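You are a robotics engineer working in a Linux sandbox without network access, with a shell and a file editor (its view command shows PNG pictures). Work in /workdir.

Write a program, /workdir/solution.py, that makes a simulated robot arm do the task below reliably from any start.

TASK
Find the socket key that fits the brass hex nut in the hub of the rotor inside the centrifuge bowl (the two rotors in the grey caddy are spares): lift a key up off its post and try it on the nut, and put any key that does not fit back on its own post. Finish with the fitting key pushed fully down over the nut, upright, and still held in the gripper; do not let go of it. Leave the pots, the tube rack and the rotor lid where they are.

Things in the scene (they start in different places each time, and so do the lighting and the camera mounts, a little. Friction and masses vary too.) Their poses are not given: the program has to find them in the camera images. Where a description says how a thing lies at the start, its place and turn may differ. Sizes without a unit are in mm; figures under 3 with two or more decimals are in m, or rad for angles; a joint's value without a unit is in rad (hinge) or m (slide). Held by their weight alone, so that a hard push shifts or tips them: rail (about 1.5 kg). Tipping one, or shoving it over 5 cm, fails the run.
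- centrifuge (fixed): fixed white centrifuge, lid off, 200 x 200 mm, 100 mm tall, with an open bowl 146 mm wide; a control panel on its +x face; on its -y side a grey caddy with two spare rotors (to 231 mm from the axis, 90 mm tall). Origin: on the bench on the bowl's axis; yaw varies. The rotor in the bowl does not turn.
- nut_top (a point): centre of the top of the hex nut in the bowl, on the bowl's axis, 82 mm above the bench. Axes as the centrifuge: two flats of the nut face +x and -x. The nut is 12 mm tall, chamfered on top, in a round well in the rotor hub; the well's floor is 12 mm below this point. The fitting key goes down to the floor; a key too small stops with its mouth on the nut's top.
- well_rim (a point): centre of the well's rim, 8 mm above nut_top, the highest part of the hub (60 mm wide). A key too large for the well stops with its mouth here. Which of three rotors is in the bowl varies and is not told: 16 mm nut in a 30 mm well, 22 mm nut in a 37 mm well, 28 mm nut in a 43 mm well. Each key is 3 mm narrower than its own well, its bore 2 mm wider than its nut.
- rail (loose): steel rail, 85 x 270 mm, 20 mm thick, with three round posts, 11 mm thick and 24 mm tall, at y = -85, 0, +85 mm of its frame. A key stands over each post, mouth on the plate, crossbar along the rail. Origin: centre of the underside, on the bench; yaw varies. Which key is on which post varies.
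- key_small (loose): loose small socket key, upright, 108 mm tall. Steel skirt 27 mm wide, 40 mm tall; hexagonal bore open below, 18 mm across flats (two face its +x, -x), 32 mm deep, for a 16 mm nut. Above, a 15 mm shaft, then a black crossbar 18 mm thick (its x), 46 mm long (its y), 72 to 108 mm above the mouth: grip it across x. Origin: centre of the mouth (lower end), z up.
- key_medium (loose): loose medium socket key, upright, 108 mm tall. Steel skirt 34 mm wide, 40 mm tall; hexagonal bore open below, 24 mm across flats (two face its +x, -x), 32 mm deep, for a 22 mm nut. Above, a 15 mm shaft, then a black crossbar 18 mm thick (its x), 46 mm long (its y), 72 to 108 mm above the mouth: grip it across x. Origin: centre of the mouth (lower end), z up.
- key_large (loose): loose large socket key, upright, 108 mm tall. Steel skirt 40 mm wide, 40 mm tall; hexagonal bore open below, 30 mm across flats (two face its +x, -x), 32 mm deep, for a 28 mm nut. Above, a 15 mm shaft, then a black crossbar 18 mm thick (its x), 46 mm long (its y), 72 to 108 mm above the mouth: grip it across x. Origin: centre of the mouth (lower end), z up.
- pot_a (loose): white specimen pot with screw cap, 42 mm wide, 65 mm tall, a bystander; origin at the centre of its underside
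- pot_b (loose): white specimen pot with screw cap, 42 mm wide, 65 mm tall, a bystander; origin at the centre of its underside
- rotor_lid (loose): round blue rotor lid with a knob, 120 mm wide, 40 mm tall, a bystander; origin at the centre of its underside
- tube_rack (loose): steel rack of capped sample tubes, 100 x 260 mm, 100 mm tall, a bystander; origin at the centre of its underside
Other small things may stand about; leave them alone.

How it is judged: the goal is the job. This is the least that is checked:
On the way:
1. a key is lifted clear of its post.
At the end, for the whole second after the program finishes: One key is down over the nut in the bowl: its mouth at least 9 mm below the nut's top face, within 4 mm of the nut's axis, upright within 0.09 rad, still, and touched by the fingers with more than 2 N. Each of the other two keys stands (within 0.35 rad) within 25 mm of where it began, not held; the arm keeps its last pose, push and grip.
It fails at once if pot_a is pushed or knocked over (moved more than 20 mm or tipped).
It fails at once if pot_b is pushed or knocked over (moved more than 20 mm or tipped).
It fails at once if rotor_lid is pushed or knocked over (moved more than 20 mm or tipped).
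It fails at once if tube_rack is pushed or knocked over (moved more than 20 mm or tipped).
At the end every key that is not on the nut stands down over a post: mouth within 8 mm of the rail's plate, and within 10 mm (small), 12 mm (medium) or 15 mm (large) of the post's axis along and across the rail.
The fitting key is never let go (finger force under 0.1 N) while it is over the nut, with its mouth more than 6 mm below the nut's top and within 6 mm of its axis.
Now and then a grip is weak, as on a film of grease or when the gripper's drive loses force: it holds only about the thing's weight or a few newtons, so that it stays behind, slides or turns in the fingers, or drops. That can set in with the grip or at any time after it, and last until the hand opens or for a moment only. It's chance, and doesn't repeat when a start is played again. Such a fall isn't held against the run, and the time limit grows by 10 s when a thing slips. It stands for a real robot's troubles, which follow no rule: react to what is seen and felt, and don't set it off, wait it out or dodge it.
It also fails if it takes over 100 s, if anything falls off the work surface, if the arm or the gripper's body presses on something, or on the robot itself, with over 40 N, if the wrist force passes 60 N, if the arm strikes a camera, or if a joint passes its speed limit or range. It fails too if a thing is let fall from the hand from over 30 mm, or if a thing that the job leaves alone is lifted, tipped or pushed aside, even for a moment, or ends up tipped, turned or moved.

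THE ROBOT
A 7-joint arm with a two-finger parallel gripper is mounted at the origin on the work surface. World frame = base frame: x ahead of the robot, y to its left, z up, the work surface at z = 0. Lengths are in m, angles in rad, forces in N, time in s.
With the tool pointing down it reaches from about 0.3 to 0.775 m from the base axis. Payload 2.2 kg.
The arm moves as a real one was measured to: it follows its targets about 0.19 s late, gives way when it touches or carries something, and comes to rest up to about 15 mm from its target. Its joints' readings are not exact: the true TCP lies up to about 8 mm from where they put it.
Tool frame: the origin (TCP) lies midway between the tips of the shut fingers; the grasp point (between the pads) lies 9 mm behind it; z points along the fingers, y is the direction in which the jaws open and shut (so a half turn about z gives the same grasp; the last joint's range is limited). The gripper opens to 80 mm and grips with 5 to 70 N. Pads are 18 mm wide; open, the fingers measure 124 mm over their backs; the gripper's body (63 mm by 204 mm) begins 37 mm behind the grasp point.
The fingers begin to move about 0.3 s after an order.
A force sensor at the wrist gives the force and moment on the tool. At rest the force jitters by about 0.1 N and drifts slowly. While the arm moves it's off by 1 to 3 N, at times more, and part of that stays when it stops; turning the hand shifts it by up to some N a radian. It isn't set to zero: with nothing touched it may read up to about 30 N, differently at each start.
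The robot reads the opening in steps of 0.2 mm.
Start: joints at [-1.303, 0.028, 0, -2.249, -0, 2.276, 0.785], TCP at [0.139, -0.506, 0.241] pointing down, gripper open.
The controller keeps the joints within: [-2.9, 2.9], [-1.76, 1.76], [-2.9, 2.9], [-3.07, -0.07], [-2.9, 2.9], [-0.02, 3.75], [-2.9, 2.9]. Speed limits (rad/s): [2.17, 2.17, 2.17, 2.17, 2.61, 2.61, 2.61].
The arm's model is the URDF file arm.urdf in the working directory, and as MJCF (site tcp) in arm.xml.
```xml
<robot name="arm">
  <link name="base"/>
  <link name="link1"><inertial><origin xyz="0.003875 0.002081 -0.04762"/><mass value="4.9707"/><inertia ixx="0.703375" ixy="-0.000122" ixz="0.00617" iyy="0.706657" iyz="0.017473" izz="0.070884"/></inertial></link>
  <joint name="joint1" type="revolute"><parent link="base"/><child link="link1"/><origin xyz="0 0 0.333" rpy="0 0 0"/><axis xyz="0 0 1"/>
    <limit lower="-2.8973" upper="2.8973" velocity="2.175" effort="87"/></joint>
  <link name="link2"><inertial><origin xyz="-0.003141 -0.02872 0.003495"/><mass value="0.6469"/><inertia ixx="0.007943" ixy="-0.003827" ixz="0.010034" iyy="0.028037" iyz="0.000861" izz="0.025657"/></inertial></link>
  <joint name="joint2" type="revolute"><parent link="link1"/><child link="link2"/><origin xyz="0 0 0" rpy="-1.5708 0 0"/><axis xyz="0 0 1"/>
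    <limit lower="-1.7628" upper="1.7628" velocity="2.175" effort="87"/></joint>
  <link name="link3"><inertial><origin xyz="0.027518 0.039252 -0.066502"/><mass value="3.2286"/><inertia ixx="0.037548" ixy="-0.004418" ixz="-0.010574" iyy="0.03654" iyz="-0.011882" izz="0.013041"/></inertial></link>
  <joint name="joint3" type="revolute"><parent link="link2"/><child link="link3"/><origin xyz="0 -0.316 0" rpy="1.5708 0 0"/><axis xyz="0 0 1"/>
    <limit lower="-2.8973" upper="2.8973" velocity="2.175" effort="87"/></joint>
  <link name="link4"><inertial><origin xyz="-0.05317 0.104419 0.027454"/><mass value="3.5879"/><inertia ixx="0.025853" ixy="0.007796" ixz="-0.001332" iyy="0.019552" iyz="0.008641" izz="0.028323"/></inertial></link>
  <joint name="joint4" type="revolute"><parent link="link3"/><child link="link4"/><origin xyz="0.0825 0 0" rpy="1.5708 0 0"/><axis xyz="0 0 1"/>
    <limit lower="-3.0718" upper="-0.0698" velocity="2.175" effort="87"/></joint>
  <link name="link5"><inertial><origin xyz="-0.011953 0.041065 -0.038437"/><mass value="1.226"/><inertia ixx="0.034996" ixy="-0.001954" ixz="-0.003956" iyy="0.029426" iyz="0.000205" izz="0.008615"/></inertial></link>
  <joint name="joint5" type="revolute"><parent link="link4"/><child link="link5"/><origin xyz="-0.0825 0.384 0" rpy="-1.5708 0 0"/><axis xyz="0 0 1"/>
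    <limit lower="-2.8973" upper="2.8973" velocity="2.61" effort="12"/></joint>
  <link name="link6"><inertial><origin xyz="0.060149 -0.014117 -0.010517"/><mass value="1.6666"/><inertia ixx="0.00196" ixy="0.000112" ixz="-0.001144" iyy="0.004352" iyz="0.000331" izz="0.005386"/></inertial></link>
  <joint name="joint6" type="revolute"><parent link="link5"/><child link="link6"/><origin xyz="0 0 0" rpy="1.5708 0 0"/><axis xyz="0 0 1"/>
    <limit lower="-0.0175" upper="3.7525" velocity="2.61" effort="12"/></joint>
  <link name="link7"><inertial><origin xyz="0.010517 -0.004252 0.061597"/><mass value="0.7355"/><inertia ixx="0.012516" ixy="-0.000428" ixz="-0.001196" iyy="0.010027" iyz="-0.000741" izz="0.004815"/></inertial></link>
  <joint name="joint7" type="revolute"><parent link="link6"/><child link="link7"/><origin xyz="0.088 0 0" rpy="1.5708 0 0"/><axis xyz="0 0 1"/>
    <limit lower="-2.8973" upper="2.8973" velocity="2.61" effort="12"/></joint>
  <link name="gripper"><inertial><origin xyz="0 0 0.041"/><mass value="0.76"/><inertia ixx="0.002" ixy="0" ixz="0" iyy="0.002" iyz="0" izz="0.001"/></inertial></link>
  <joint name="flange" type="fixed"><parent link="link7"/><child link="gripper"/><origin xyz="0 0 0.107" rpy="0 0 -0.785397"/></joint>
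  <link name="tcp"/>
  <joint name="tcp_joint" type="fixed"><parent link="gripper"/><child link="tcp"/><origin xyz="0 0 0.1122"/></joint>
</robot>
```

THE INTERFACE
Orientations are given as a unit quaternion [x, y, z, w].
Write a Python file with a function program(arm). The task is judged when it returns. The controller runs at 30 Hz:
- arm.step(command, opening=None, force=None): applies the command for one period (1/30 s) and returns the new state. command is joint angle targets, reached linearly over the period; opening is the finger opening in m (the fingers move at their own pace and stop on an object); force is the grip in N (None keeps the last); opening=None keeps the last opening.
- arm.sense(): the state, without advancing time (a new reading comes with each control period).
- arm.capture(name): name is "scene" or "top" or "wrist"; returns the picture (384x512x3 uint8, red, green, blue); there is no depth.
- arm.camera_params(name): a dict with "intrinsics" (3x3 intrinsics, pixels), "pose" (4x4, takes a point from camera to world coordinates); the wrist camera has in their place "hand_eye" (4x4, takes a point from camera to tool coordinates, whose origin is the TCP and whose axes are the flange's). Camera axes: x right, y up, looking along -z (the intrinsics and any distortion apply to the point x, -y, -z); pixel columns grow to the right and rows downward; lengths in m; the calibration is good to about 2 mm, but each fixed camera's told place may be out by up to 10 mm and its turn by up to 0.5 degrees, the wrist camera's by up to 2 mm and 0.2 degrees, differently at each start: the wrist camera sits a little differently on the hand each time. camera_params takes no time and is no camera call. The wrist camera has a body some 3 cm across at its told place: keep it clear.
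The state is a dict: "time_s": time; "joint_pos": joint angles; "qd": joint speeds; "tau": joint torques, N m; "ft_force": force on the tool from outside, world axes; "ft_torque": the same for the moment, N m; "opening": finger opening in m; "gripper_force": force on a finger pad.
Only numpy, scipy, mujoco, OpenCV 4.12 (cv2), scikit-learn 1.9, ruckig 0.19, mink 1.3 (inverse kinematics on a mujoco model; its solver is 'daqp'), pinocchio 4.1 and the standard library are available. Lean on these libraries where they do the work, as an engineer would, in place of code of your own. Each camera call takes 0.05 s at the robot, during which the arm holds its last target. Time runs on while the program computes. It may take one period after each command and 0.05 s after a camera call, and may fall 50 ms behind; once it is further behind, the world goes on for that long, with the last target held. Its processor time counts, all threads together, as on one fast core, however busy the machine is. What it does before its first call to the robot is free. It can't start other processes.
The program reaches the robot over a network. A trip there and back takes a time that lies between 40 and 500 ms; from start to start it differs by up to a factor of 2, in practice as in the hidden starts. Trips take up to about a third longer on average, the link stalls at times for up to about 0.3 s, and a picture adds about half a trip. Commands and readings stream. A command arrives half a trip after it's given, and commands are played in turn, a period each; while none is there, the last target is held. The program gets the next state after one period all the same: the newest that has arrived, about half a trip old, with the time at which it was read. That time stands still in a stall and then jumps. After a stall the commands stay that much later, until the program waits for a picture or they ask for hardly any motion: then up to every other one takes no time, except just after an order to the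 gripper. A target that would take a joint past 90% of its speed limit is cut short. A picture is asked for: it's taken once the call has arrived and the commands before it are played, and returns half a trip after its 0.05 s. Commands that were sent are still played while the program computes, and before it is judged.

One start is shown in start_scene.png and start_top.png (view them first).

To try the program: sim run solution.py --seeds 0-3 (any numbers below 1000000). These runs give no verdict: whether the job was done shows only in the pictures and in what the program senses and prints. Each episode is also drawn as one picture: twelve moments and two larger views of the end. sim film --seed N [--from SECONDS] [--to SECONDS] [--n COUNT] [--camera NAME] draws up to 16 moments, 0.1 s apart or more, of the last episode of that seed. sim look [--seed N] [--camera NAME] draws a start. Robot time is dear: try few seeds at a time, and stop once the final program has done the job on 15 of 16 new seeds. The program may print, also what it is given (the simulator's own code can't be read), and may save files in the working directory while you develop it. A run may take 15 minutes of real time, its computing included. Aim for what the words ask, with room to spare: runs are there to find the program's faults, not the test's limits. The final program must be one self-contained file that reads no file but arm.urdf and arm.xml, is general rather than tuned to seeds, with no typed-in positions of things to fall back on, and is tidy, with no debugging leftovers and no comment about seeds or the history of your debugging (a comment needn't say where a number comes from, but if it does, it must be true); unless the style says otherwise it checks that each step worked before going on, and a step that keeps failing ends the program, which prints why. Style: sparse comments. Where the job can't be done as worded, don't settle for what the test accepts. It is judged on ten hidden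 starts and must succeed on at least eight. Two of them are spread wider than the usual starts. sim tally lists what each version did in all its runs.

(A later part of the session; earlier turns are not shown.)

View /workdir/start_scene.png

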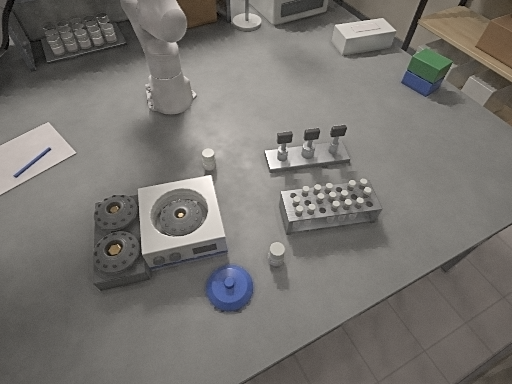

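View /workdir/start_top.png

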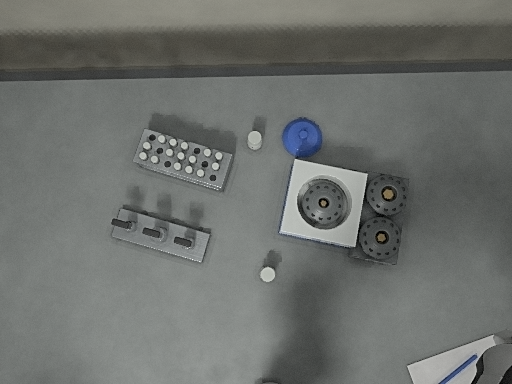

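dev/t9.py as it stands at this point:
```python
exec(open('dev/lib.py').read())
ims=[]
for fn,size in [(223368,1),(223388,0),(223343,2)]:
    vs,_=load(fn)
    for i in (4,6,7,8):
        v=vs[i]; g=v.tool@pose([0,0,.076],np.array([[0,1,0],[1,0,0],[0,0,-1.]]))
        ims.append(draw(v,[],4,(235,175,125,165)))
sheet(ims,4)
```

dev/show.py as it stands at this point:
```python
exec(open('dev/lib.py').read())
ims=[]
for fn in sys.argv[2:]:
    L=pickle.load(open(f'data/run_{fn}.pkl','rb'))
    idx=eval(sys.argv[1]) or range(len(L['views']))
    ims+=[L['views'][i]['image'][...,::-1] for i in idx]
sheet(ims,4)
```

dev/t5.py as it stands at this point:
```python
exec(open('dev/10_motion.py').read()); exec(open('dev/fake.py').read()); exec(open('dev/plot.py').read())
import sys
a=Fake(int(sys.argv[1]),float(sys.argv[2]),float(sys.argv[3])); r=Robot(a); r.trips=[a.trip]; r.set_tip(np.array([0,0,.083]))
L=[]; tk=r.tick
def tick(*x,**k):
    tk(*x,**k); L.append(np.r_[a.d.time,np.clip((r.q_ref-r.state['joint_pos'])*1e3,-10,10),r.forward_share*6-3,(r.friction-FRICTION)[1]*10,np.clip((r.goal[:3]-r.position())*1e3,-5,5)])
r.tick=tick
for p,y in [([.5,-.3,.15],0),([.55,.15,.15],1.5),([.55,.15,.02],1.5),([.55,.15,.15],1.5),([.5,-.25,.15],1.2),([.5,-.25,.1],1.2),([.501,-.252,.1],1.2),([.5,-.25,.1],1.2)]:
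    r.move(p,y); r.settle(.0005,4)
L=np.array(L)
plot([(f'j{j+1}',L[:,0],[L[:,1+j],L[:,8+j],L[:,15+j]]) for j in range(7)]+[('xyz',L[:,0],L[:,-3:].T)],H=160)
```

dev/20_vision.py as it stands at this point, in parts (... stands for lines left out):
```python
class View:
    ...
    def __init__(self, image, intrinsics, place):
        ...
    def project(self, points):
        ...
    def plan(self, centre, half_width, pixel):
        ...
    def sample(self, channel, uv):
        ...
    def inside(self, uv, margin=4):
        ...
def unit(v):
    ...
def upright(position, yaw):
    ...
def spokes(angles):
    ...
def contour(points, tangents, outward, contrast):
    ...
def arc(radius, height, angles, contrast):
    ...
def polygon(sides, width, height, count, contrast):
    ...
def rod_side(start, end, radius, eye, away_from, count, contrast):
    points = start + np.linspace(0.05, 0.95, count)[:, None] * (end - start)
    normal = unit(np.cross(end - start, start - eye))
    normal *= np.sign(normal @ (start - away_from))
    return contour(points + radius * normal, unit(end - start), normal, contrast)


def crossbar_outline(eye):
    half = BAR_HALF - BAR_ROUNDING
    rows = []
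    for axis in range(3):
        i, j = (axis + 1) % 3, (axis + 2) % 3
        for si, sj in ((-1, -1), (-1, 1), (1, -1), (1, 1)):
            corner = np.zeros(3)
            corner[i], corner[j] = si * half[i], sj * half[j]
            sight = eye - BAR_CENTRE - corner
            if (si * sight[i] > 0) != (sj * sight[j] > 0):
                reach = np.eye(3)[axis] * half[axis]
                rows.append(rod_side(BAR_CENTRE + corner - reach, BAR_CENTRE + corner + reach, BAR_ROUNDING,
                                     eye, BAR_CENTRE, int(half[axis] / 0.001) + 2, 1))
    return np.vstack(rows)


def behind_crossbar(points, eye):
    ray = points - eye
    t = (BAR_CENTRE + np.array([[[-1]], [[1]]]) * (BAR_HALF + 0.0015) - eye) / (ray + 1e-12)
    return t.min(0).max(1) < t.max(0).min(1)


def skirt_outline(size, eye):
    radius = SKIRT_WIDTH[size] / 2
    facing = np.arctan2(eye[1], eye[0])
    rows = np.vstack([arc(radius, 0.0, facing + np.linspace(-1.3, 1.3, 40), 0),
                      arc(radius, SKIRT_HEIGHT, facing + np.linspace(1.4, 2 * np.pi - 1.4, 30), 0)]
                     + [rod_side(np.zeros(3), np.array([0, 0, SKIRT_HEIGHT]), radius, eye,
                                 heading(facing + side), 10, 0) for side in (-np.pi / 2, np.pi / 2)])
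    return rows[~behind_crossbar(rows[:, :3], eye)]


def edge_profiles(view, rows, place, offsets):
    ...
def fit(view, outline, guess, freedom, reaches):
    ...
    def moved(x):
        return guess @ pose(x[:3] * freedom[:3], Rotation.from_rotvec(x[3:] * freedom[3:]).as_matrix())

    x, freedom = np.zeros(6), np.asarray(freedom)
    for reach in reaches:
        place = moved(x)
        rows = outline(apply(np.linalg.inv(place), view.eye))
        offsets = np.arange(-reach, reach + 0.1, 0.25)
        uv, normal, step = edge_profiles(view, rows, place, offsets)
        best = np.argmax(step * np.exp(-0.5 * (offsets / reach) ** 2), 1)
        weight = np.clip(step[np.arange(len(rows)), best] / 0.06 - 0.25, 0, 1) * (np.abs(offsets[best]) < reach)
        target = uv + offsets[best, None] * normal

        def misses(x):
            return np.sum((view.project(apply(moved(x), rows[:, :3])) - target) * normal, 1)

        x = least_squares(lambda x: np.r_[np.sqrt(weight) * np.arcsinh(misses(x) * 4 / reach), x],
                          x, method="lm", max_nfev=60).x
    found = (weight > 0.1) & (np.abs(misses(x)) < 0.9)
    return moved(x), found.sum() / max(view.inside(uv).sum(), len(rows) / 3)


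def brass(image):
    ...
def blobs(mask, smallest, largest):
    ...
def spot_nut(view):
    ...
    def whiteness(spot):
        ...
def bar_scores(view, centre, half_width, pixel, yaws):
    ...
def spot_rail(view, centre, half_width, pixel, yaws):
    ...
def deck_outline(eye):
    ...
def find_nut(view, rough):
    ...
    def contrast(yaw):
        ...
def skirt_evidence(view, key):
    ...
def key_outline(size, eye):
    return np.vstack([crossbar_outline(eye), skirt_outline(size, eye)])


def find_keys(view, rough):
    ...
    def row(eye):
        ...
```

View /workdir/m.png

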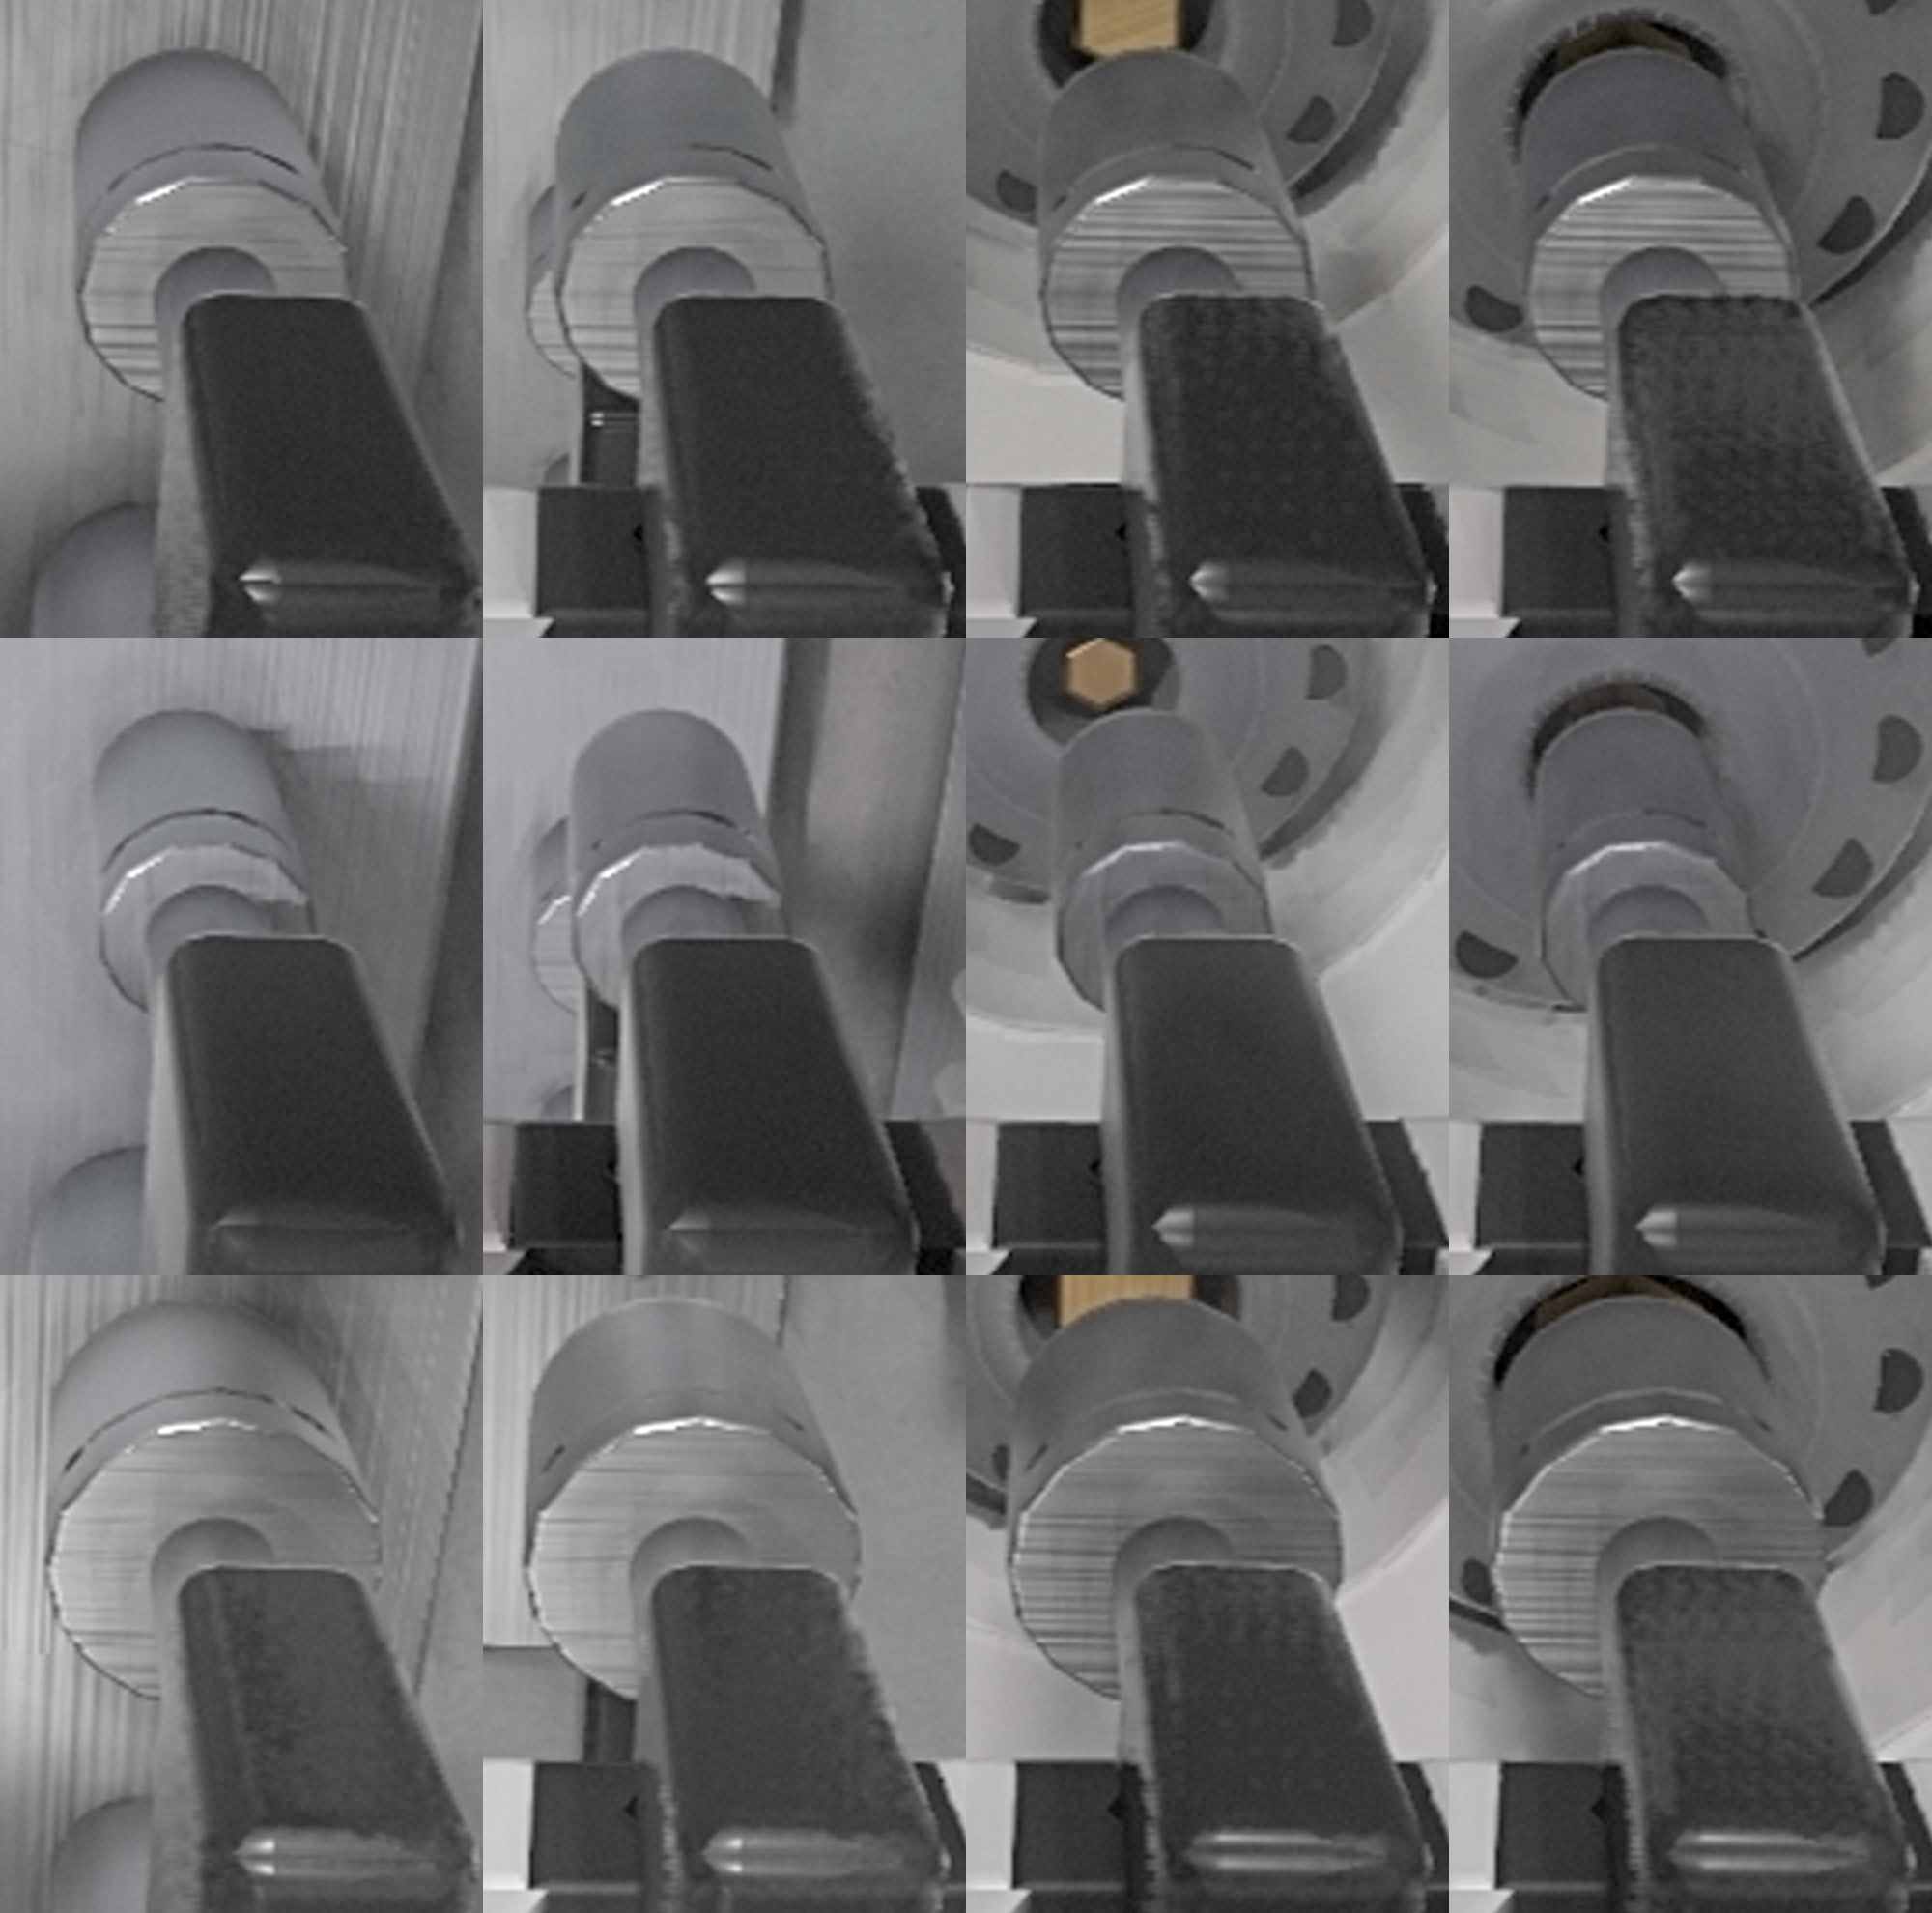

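```bash
cd /workdir; cat > dev/t10.py <<'E'
exec(open('dev/lib.py').read()); exec(open('dev/plot.py').read())
from scipy.signal import savgol_filter
m=mujoco.MjModel.from_xml_path('arm.xml'); d=mujoco.MjData(m)
for fn in sys.argv[1:]:
    vs,st=load(fn)
    S=[s[0] for s in st if s[0]['opening']>.03]
    q,qd,tau=[np.array([s[k] for s in S]) for k in ('joint_pos','qd','tau')]
    qdd=savgol_filter(qd,7,2,deriv=1,delta=1/30,axis=0); f=[]
    for x,v,a,ta in zip(q,qd,qdd,tau):
        d.qpos[:]=x;d.qvel[:]=v;d.qacc[:]=a; mujoco.mj_inverse(m,d); f.append(ta-d.qfrc_inverse)
    f=np.array(f)
    for a,b in [(-.15,-.006),(.006,.15)]: print(fn,np.array([np.median(f[(qd[:,j]>a)&(qd[:,j]<b),j]) for j in range(7)]).round(2),((qd>a)&(qd<b)).sum(0))
t=np.array([s[0]['time_s'] for s in st]); e=np.array([s[1]-s[0]['joint_pos'] for s in st])*1e3
plot([(f'j{j+1}',t,[np.clip(e[:,j],-10,10)]) for j in (0,1,2,3,4,5)]+[('F',t,np.array([s[0]['ft_force']-st[0][0]['ft_force'] for s in st]).T),('M',t,np.array([s[0]['ft_torque']-st[0][0]['ft_torque'] for s in st]).T),('grip',t,[np.array([s[0]['gripper_force'] for s in st]),np.array([s[0]['opening']*1e3 for s in st])])],H=150)
E
python dev/t10.py 223368 223343 223388
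```

View /workdir/m.png

```text
223368 [-0.24 -1.07   nan -1.17 -0.74 -1.06 -0.36] [14 36  0 69 40 51 33]
223368 [1.19 1.02 0.43 0.43 0.02 0.49 0.34] [ 71 112  23  52   1  75  23]
223343 [-0.25 -1.1  -0.92 -1.18 -0.72 -1.06 -0.35] [14 25  4 66 49 34 41]
223343 [1.19 1.04 0.45 0.47  nan 0.49 0.36] [62 94 27 37  0 51 21]
223388 [-0.02 -1.17   nan -1.18 -0.71 -1.04 -0.35] [12 27  0 38 48 39 17]
223388 [1.42 1.04 0.47 0.45  nan 0.5  0.35] [81 77 23 87  0 84 25]
numpy/_core/fromnumeric.py:3860: RuntimeWarning: Mean of empty slice.
  return _methods._mean(a, axis=axis, dtype=dtype,
numpy/_core/_methods.py:144: RuntimeWarning: invalid value encountered in scalar divide
  ret = ret.dtype.type(ret / rcount)
```

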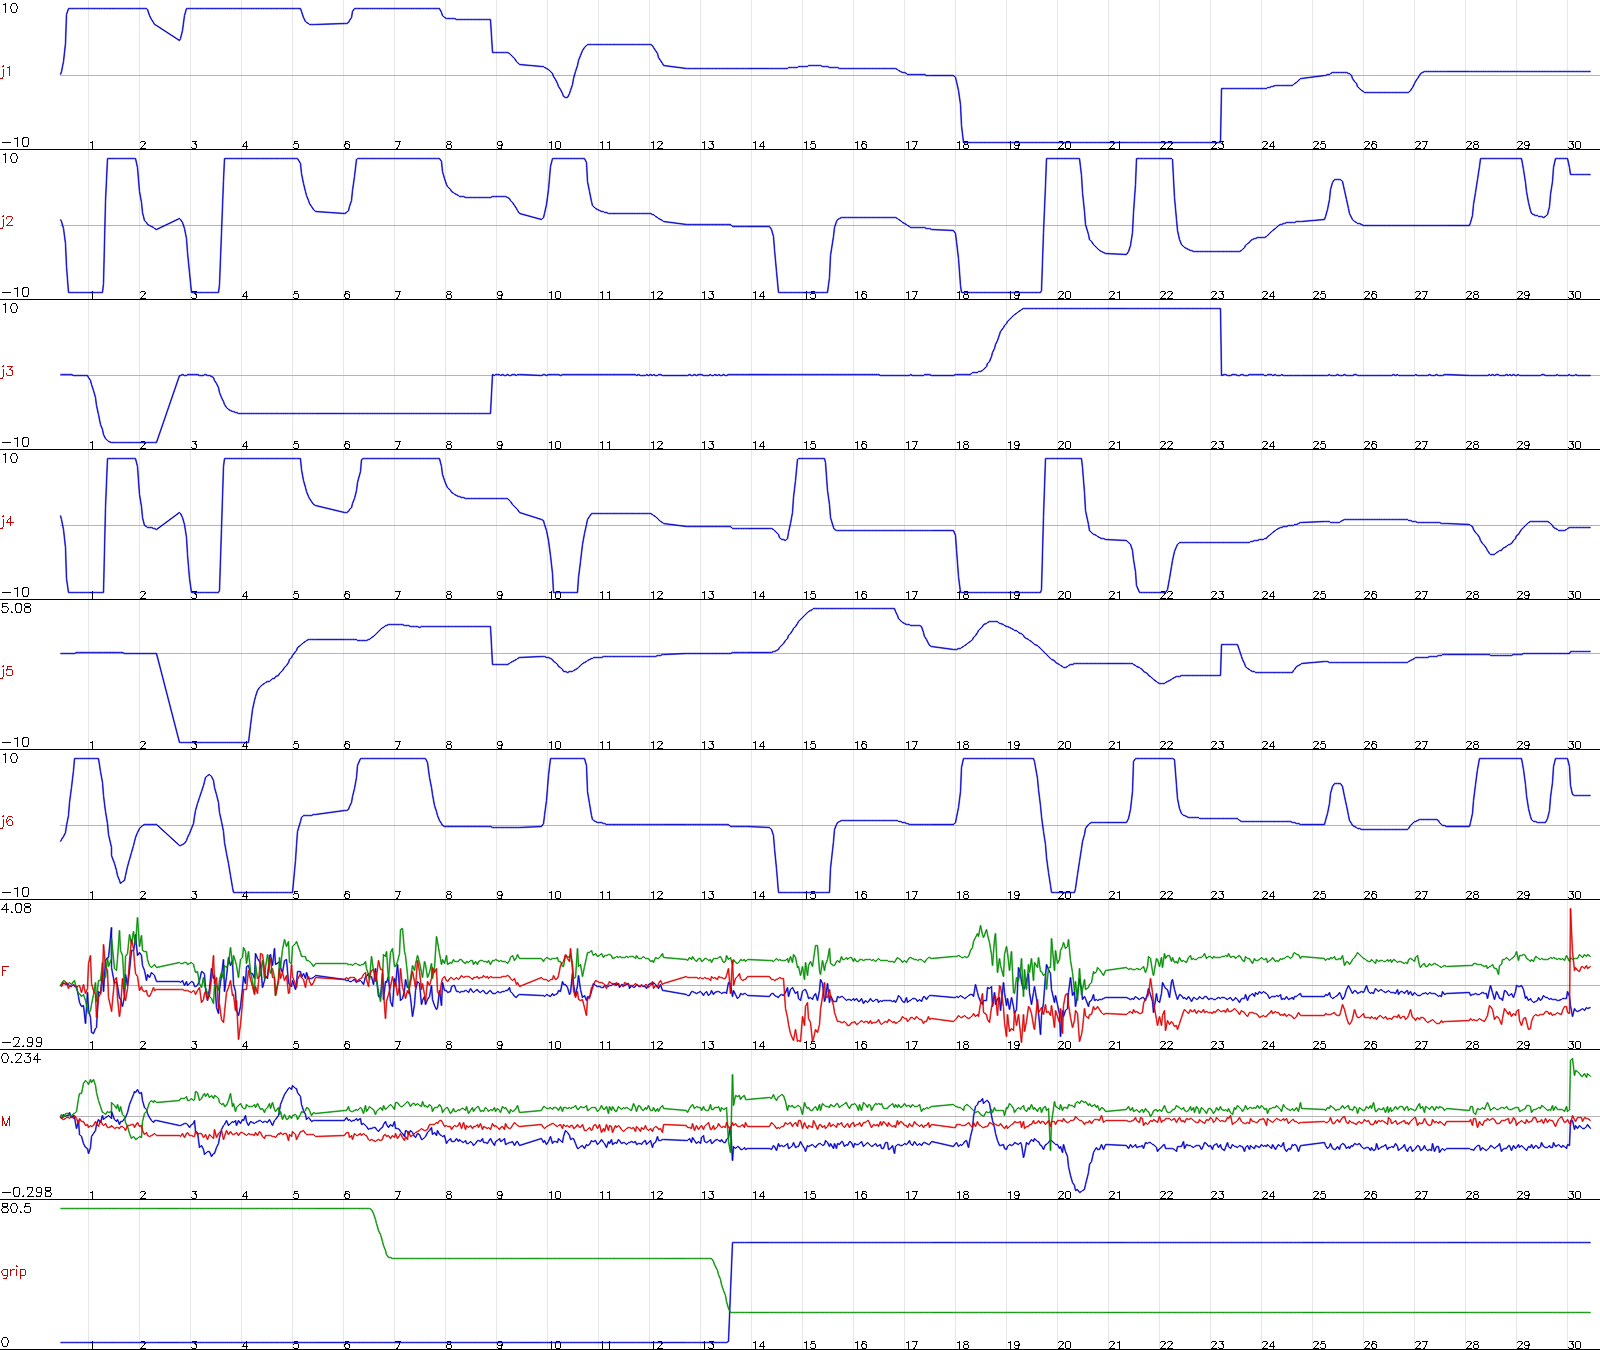

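```bash
cd /workdir; python - <<'E'
s=open('/workdir/dev/20_vision.py').read()
a=s.index("def crossbar_outline"); b=s.index("def behind_crossbar")
s=s[:a]+'''def crossbar_outline(eye):
    """The silhouette, less the edges of faces seen so flatly that they mirror the background."""
    half = BAR_HALF - BAR_ROUNDING
    rows = []
    for axis in range(3):
        others = [(axis + 1) % 3, (axis + 2) % 3]
        for signs in ((-1, -1), (-1, 1), (1, -1), (1, 1)):
            corner = BAR_CENTRE.copy()
            corner[others] += signs * half[others]
            facing = signs * unit(eye - corner)[others]
            if facing.min() < 0 and facing.max() > 0.22:
                reach = np.eye(3)[axis] * half[axis]
                rows.append(rod_side(corner - reach, corner + reach, BAR_ROUNDING,
                                     eye, BAR_CENTRE, int(half[axis] / 0.001) + 6, 1))
    return np.vstack(rows)


'''+s[b:]
s=s.replace('''    rows = np.vstack([arc(radius, 0.0, facing + np.linspace(-1.3, 1.3, 40), 0),
                      arc(radius, SKIRT_HEIGHT, facing + np.linspace(1.4, 2 * np.pi - 1.4, 30), 0)]''','''    rows = np.vstack([arc(radius, 0.0, facing + np.linspace(-1.3, 1.3, 40), 0),
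                      arc(radius - 0.0005, SKIRT_HEIGHT, np.linspace(0, 2 * np.pi, 40, endpoint=False), 0)]''')
s=s.replace('''    return np.vstack([crossbar_outline(eye), skirt_outline(size, eye)])''','''    shaft = arc(0.0075, SKIRT_HEIGHT, np.arctan2(eye[1], eye[0]) + np.linspace(-1.2, 1.2, 16), 1)
    return np.vstack([crossbar_outline(eye), skirt_outline(size, eye), shaft[~behind_crossbar(shaft[:, :3], eye)]])''')
open('/workdir/dev/20_vision.py','w').write(s)
E
cat > dev/t9.py <<'E'
exec(open('dev/lib.py').read())
ims=[]
for fn,size in [(223368,1),(223388,0),(223343,2)]:
    vs,_=load(fn)
    rail,_=spot_rail(vs[0],[.45,0],.56,.004,np.arange(-np.pi/2,np.pi/2,.07))
    ks=find_keys(vs[2],rail); print([k[:3,3].round(4) for k in ks],np.linalg.norm(np.diff([k[:3,3] for k in ks],axis=0),axis=1),[yaw_of(k).round(3) for k in ks]); print(np.array([skirt_evidence(vs[2],k) for k in ks]))
    k=min(ks,key=lambda k:np.linalg.norm(k[:2,3]-vs[3].tool[:2,3]))
    ol=lambda e:key_outline(size,e)
    for i in (3,4):
        k,f=fit(vs[i],ol,k,[.004,.004,.004,.003,.003,.05],(10,6,3,2)); print(i,k[:3,3]*1e3,k[:2,2],yaw_of(k),f)
    h=np.linalg.inv(vs[4].tool)@k; print('h',h[:3,3]*1e3,h[:2,2])
    ims.append(draw(vs[4],[(ol,k)],4,(235,175,125,165)))
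    for i in (5,6,7,8,9,10):
        v=vs[i]; k,f=fit(v,ol,v.tool@h,[.002,.002,.004,.01,.003,.003],(4,2,1.5)); g=np.linalg.inv(v.tool)@k; print(i,g[:3,3]*1e3,g[:2,2],round(f,2))
        if i in (6,8,10): ims.append(draw(v,[(ol,k)],4,(235,175,125,165)))
sheet(ims,4)
E
python dev/t9.py
```

View /workdir/m.png

```text
[array([0.5346, 0.0563, 0.0174]), array([0.5426, 0.1426, 0.0171]), array([0.5516, 0.2277, 0.0178])] [0.0867 0.0855] [np.float64(-0.159), np.float64(-0.124), np.float64(-0.084)]
[[0.0774 0.0594 0.0437]
 [0.0587 0.0508 0.1035]
 [0.0636 0.1397 0.0579]]
3 [550.6854 223.1099  17.0378] [-0.0007 -0.0018] -0.07103809623141451 0.9236111111111112
4 [550.666  223.9105  18.7467] [ 0.0009 -0.0052] -0.0561193951803252 0.8507462686567164
h [ 1.2558 -0.277  76.5687] [-0.0061  0.0019]
5 [ 0.7577 -0.5647 78.107 ] [-0.0132 -0.0012] 0.93
6 [ 0.1601 -0.3457 79.4545] [-0.0162  0.0015] 0.91
7 [ 0.9478 -0.4793 78.0466] [-0.0126 -0.0007] 0.92
8 [ 0.8813 -0.4985 78.415 ] [-0.015  -0.0006] 0.93
9 [ 0.8482 -0.4502 78.7203] [-0.0172  0.0002] 0.91
10 [ 1.1896 -0.745  78.9873] [-0.023   0.0039] 0.82
[array([0.5548, 0.2135, 0.0175]), array([0.5642, 0.3001, 0.018 ]), array([0.5733, 0.3842, 0.018 ])] [0.0871 0.0847] [np.float64(-0.137), np.float64(-0.105), np.float64(-0.094)]
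[[0.0447 0.0883 0.0366]
 [0.0483 0.0551 0.1167]
 [0.1315 0.0557 0.0398]]
3 [570.1338 379.0156  16.1073] [-0.0049 -0.0044] -0.09535686101302185 0.9124087591240876
4 [569.9711 380.2301  18.3446] [-0.0049 -0.0086] -0.06445628273569771 0.8947368421052632
h [ 1.7102 -1.0963 75.5542] [-0.0087 -0.0041]
5 [ 1.0922 -1.9042 77.179 ] [-0.015  -0.0079] 0.92
6 [ 2.0777 -2.1041 74.2813] [-0.0051 -0.0046] 0.77
7 [ 1.8119 -1.7656 76.0359] [-0.0151 -0.0067] 0.76
8 [ 1.8975 -2.0052 75.6801] [-0.0127  0.0003] 0.76
9 [ 1.8663 -2.0524 75.6767] [-0.012   0.0023] 0.81
10 [ 1.7783 -1.1388 76.6147] [-0.0175 -0.0032] 0.5
[array([0.5401, 0.118 , 0.0173]), array([0.5777, 0.1968, 0.0177]), array([0.6142, 0.2731, 0.0177])] [0.0873 0.0845] [np.float64(-0.478), np.float64(-0.459), np.float64(-0.415)]
[[0.0443 0.0797 0.0452]
 [0.0441 0.0559 0.0753]
 [0.1085 0.0577 0.0373]]
3 [576.7653 191.1288  16.3814] [ 0.0029 -0.0037] -0.4230165361356409 0.8104575163398693
4 [576.9861 191.2711  16.2094] [ 0.003  -0.0163] -0.4224390406963404 0.781021897810219
h [ 1.3752 -1.083  78.0613] [-0.0141  0.0097]
5 [ 1.0476 -1.3811 79.7376] [-0.0238  0.0085] 0.85
6 [ 1.795  -0.9539 78.6216] [-0.0231  0.0004] 0.87
7 [ 2.0372 -1.0093 78.2895] [-0.0218  0.0004] 0.84
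8 [ 2.5088 -0.8936 77.765 ] [-0.0236 -0.0033] 0.91
9 [ 2.484  -0.9162 77.8365] [-0.0239 -0.0028] 0.9
10 [ 2.1745 -1.2657 78.2238] [-0.0229  0.0024] 0.8
```

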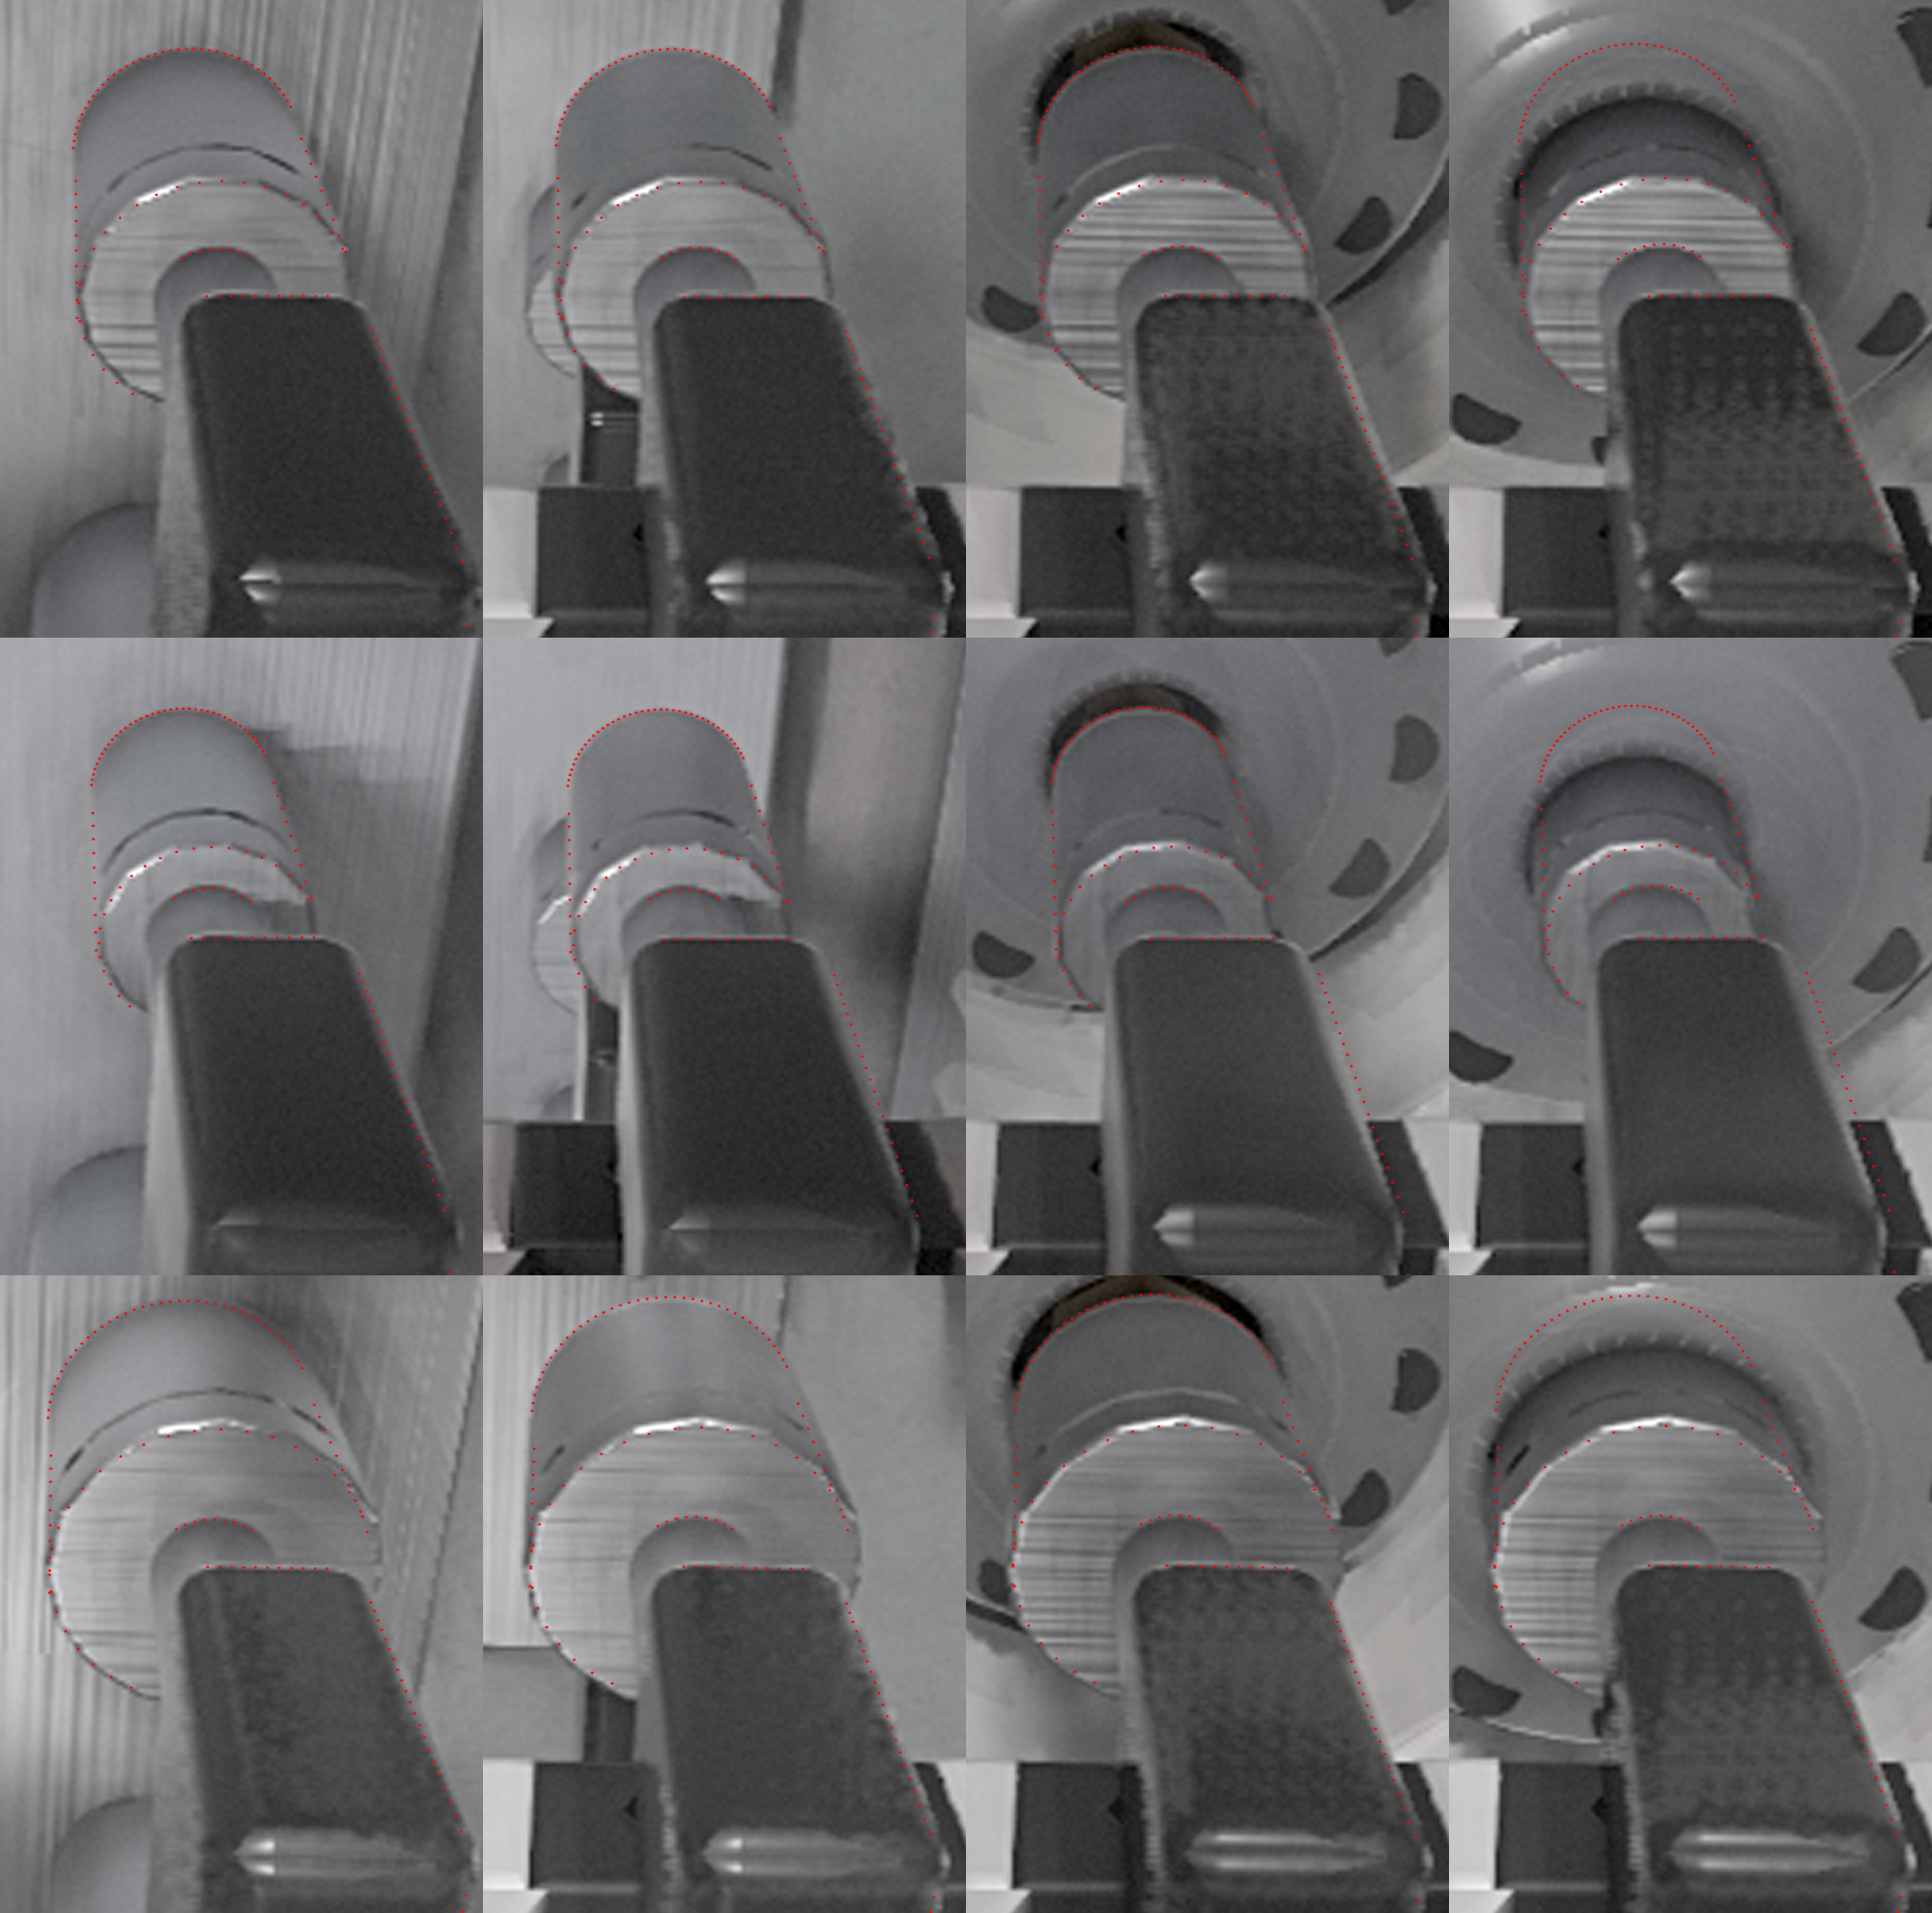

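```bash
cd /workdir; python - <<'E'
s=open('/workdir/dev/20_vision.py').read()
s=s.replace('''        target = uv + offsets''','''        trust = np.sqrt(weight * 30 / len(rows))
        target = uv + offsets''').replace("np.sqrt(weight) * np.arcsinh","trust * np.arcsinh")
open('/workdir/dev/20_vision.py','w').write(s)
E
cat > dev/t11.py <<'E'
exec(open('dev/lib.py').read())
D=[]
for fn,size in [(223368,1),(223388,0),(223343,2)]:
    vs,_=load(fn)
    rail,_=spot_rail(vs[0],[.45,0],.56,.004,np.arange(-np.pi/2,np.pi/2,.07))
    D.append((vs,size,rail))
for BAR_ROUNDING,shr in [(.003,0),(.004,0),(.005,0),(.003,.0003),(.004,.0003),(.003,.0005)]:
  BAR_HALF=np.array([.009,.023,.018])-shr
  print('==',BAR_ROUNDING,shr)
  for vs,size,rail in D:
    ks=find_keys(vs[2],rail)
    k=min(ks,key=lambda k:np.linalg.norm(k[:2,3]-vs[3].tool[:2,3])); k[2,3]=.02
    ol=lambda e:key_outline(size,e)
    out=[np.array([x[2,3] for x in ks])*1e3,np.linalg.norm(np.diff([k[:3,3] for k in ks],axis=0),axis=1)*1e3,k[:2,3]*1e3]
    for i in (3,4):
        k,f=fit(vs[i],ol,k,[.004,.004,.0001,.001,.001,.05],(10,6,3,2)); out+=[k[:2,3]*1e3,np.array([yaw_of(k)*100,f*10])]
    print(*[o.round(1) for o in out])
    if BAR_ROUNDING==.004 and shr==0:
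      h=np.linalg.inv(vs[4].tool)@k
      for i in (4,6,7,8,9):
        v=vs[i]; k,f=fit(v,ol,v.tool@h,[.002,.002,.0001,.003,.003,.01],(4,2,1.5)); g=np.linalg.inv(v.tool)@k
        e=apply(np.linalg.inv(k),v.eye); rows=ol(e); o=np.arange(-2,2.01,.1); st=edge_profiles(v,rows,k,o)[2]; b=o[st.argmax(1)]
        z=rows[:,2]; r=np.hypot(rows[:,0],rows[:,1])
        ms=dict(mouth=(z==0),side=(z>0)&(z<.0399),top=(z==.04)&(r>.01),shaft=(z==.04)&(r<.01),barb=(z>.06)&(np.abs(rows[:,3])>.9),bars=(z>.06)&(np.abs(rows[:,5])>.9))
        print('   ',i,(g[:3,3]*1e3).round(2),g[:2,2],round(f,2),{n:round(float(np.median(b[m])),1) for n,m in ms.items()})
E
python dev/t11.py
```

```text
== 0.003 0
[18.6 18.5 20. ] [86.3 85.1] [552.  227.2] [550.3 224.2] [-7.   8.7] [550.6 224.3] [-5.5  8.5]
[18.6 18.7 20. ] [86.8 84.2] [573.6 383.9] [569.3 380.3] [-9.2  8. ] [569.7 380.8] [-3.2  8.1]
[18.5 20.  18.6] [86.9 84. ] [578.2 196.8] [577.1 192.5] [-42.5   7.5] [577.3 192.6] [-41.2   7.6]
== 0.004 0
[19.3 19.2 20. ] [85.8 85.2] [552.4 227.2] [550.5 224.3] [-7.6  9. ] [550.6 224.5] [-6.7  8.8]
    4 [ 1.73 -0.35 75.38] [0.0013 0.0005] 0.92 {'mouth': -0.2, 'side': 0.3, 'top': -1.0, 'shaft': 0.4, 'barb': -1.1, 'bars': -0.6}
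    6 [ 1.61 -0.82 75.4 ] [ 0.0019 -0.0047] 0.92 {'mouth': -0.2, 'side': 0.2, 'top': -0.7, 'shaft': 0.4, 'barb': -1.1, 'bars': -0.3}
    7 [ 1.93 -0.74 75.38] [-0.0002 -0.0005] 0.78 {'mouth': -0.4, 'side': 0.3, 'top': -0.3, 'shaft': 0.0, 'barb': -1.1, 'bars': 0.1}
    8 [ 1.92 -0.78 75.4 ] [ 0.0004 -0.0047] 0.92 {'mouth': -0.1, 'side': -0.7, 'top': -0.3, 'shaft': 0.0, 'barb': -1.1, 'bars': -0.3}
    9 [ 1.95 -0.79 75.4 ] [-0.     -0.0047] 0.88 {'mouth': -0.1, 'side': 0.2, 'top': -0.1, 'shaft': 0.0, 'barb': -1.1, 'bars': -0.5}
[19.5 19.6 20. ] [86.1 84.4] [573.9 383.9] [569.5 380.6] [-9.3  8.4] [569.7 380.9] [-4.9  8.5]
    4 [ 2.29 -1.28 73.98] [ 0.0012 -0.0028] 0.89 {'mouth': -0.1, 'side': -0.7, 'top': -0.4, 'shaft': 0.6, 'barb': -1.3, 'bars': -0.3}
    6 [ 2.18 -2.19 73.96] [ 0.0012 -0.0004] 0.77 {'mouth': -0.2, 'side': 0.1, 'top': 0.5, 'shaft': 0.9, 'barb': -1.1, 'bars': -2.0}
    7 [ 2.45 -2.11 73.96] [-0.0016 -0.0015] 0.78 {'mouth': -0.0, 'side': -0.0, 'top': 0.8, 'shaft': 0.5, 'barb': -1.2, 'bars': -0.3}
    8 [ 2.46 -2.08 73.96] [-0.0006  0.0004] 0.81 {'mouth': -0.0, 'side': -0.6, 'top': 0.4, 'shaft': 0.5, 'barb': -1.3, 'bars': 0.9}
    9 [ 2.47 -2.09 73.96] [-0.0004  0.0006] 0.79 {'mouth': -0.1, 'side': -0.4, 'top': 0.3, 'shaft': 0.4, 'barb': -1.3, 'bars': 0.8}
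[19.3 20.  19.3] [86.4 84.1] [578.6 196.5] [577.5 192.9] [-42.4   7.8] [577.5 192.7] [-42.3   7.7]
    4 [ 2.88 -1.2  74.34] [ 0.0001 -0.0002] 0.85 {'mouth': -0.3, 'side': 0.4, 'top': -0.4, 'shaft': 0.3, 'barb': -1.1, 'bars': 0.1}
    6 [ 3.15 -1.19 74.34] [-0.0018 -0.0053] 0.79 {'mouth': -0.2, 'side': 1.2, 'top': -0.6, 'shaft': 0.1, 'barb': -1.2, 'bars': -0.4}
    7 [ 3.28 -1.29 74.31] [-0.0024 -0.0025] 0.77 {'mouth': -0.1, 'side': 1.3, 'top': 0.4, 'shaft': 0.1, 'barb': -1.2, 'bars': 0.0}
    8 [ 3.51 -1.15 74.33] [-0.0045 -0.0044] 0.77 {'mouth': 0.2, 'side': -0.9, 'top': -0.2, 'shaft': -0.1, 'barb': -1.3, 'bars': -0.5}
    9 [ 3.51 -1.18 74.32] [-0.0045 -0.0042] 0.8 {'mouth': 0.2, 'side': -1.2, 'top': -0.2, 'shaft': -0.1, 'barb': -1.3, 'bars': -0.5}
== 0.005 0
[20.1 20.1 20. ] [85.4 85.2] [552.8 227.2] [550.6 224.3] [-8.1  8.9] [550.7 224.5] [-8.4  8.1]
[20.5 20.5 20. ] [85.6 84.6] [574.3 383.9] [569.7 380.7] [-10.    8.9] [569.8 381. ] [-6.1  8.6]
[20.2 20.  20.1] [85.8 84.4] [578.9 196.3] [577.7 192.9] [-42.8   8. ] [577.8 192.9] [-43.    7.6]
== 0.003 0.0003
[19.4 19.4 20. ] [85.8 85.1] [552.5 227.2] [550.5 224.4] [-7.4  8.9] [550.7 224.5] [-6.4  8.6]
[19.6 19.7 20. ] [86.  84.5] [574.  383.9] [569.6 380.6] [-9.3  8.2] [569.8 380.9] [-5.3  8.7]
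[19.4 20.  19.4] [86.3 84.2] [578.6 196.5] [577.6 192.9] [-42.2   8. ] [577.6 192.7] [-42.1   7.6]
== 0.004 0.0003
[20.3 20.3 20. ] [85.3 85.1] [552.9 227.2] [550.7 224.3] [-8.1  8.9] [550.7 224.6] [-8.5  8.1]
[20.6 20.7 20. ] [85.4 84.7] [574.3 383.9] [569.8 380.7] [-9.8  9. ] [569.8 381. ] [-6.6  8.5]
[20.3 20.  20.2] [85.6 84.4] [578.9 196.2] [577.8 192.9] [-42.6   8.2] [578.  192.9] [-41.6   7.4]
== 0.003 0.0005
[20.1 20.1 20. ] [85.5 85. ] [552.8 227.1] [550.7 224.3] [-7.8  8.9] [550.7 224.6] [-7.7  8.5]
[20.4 20.5 20. ] [85.4 84.6] [574.3 383.9] [569.8 380.7] [-9.5  8.7] [569.8 381. ] [-6.1  8.4]
[20.1 20.  20. ] [85.8 84.4] [578.9 196.2] [577.9 192.9] [-42.3   8.1] [578.  192.8] [-41.5   7.2]
```

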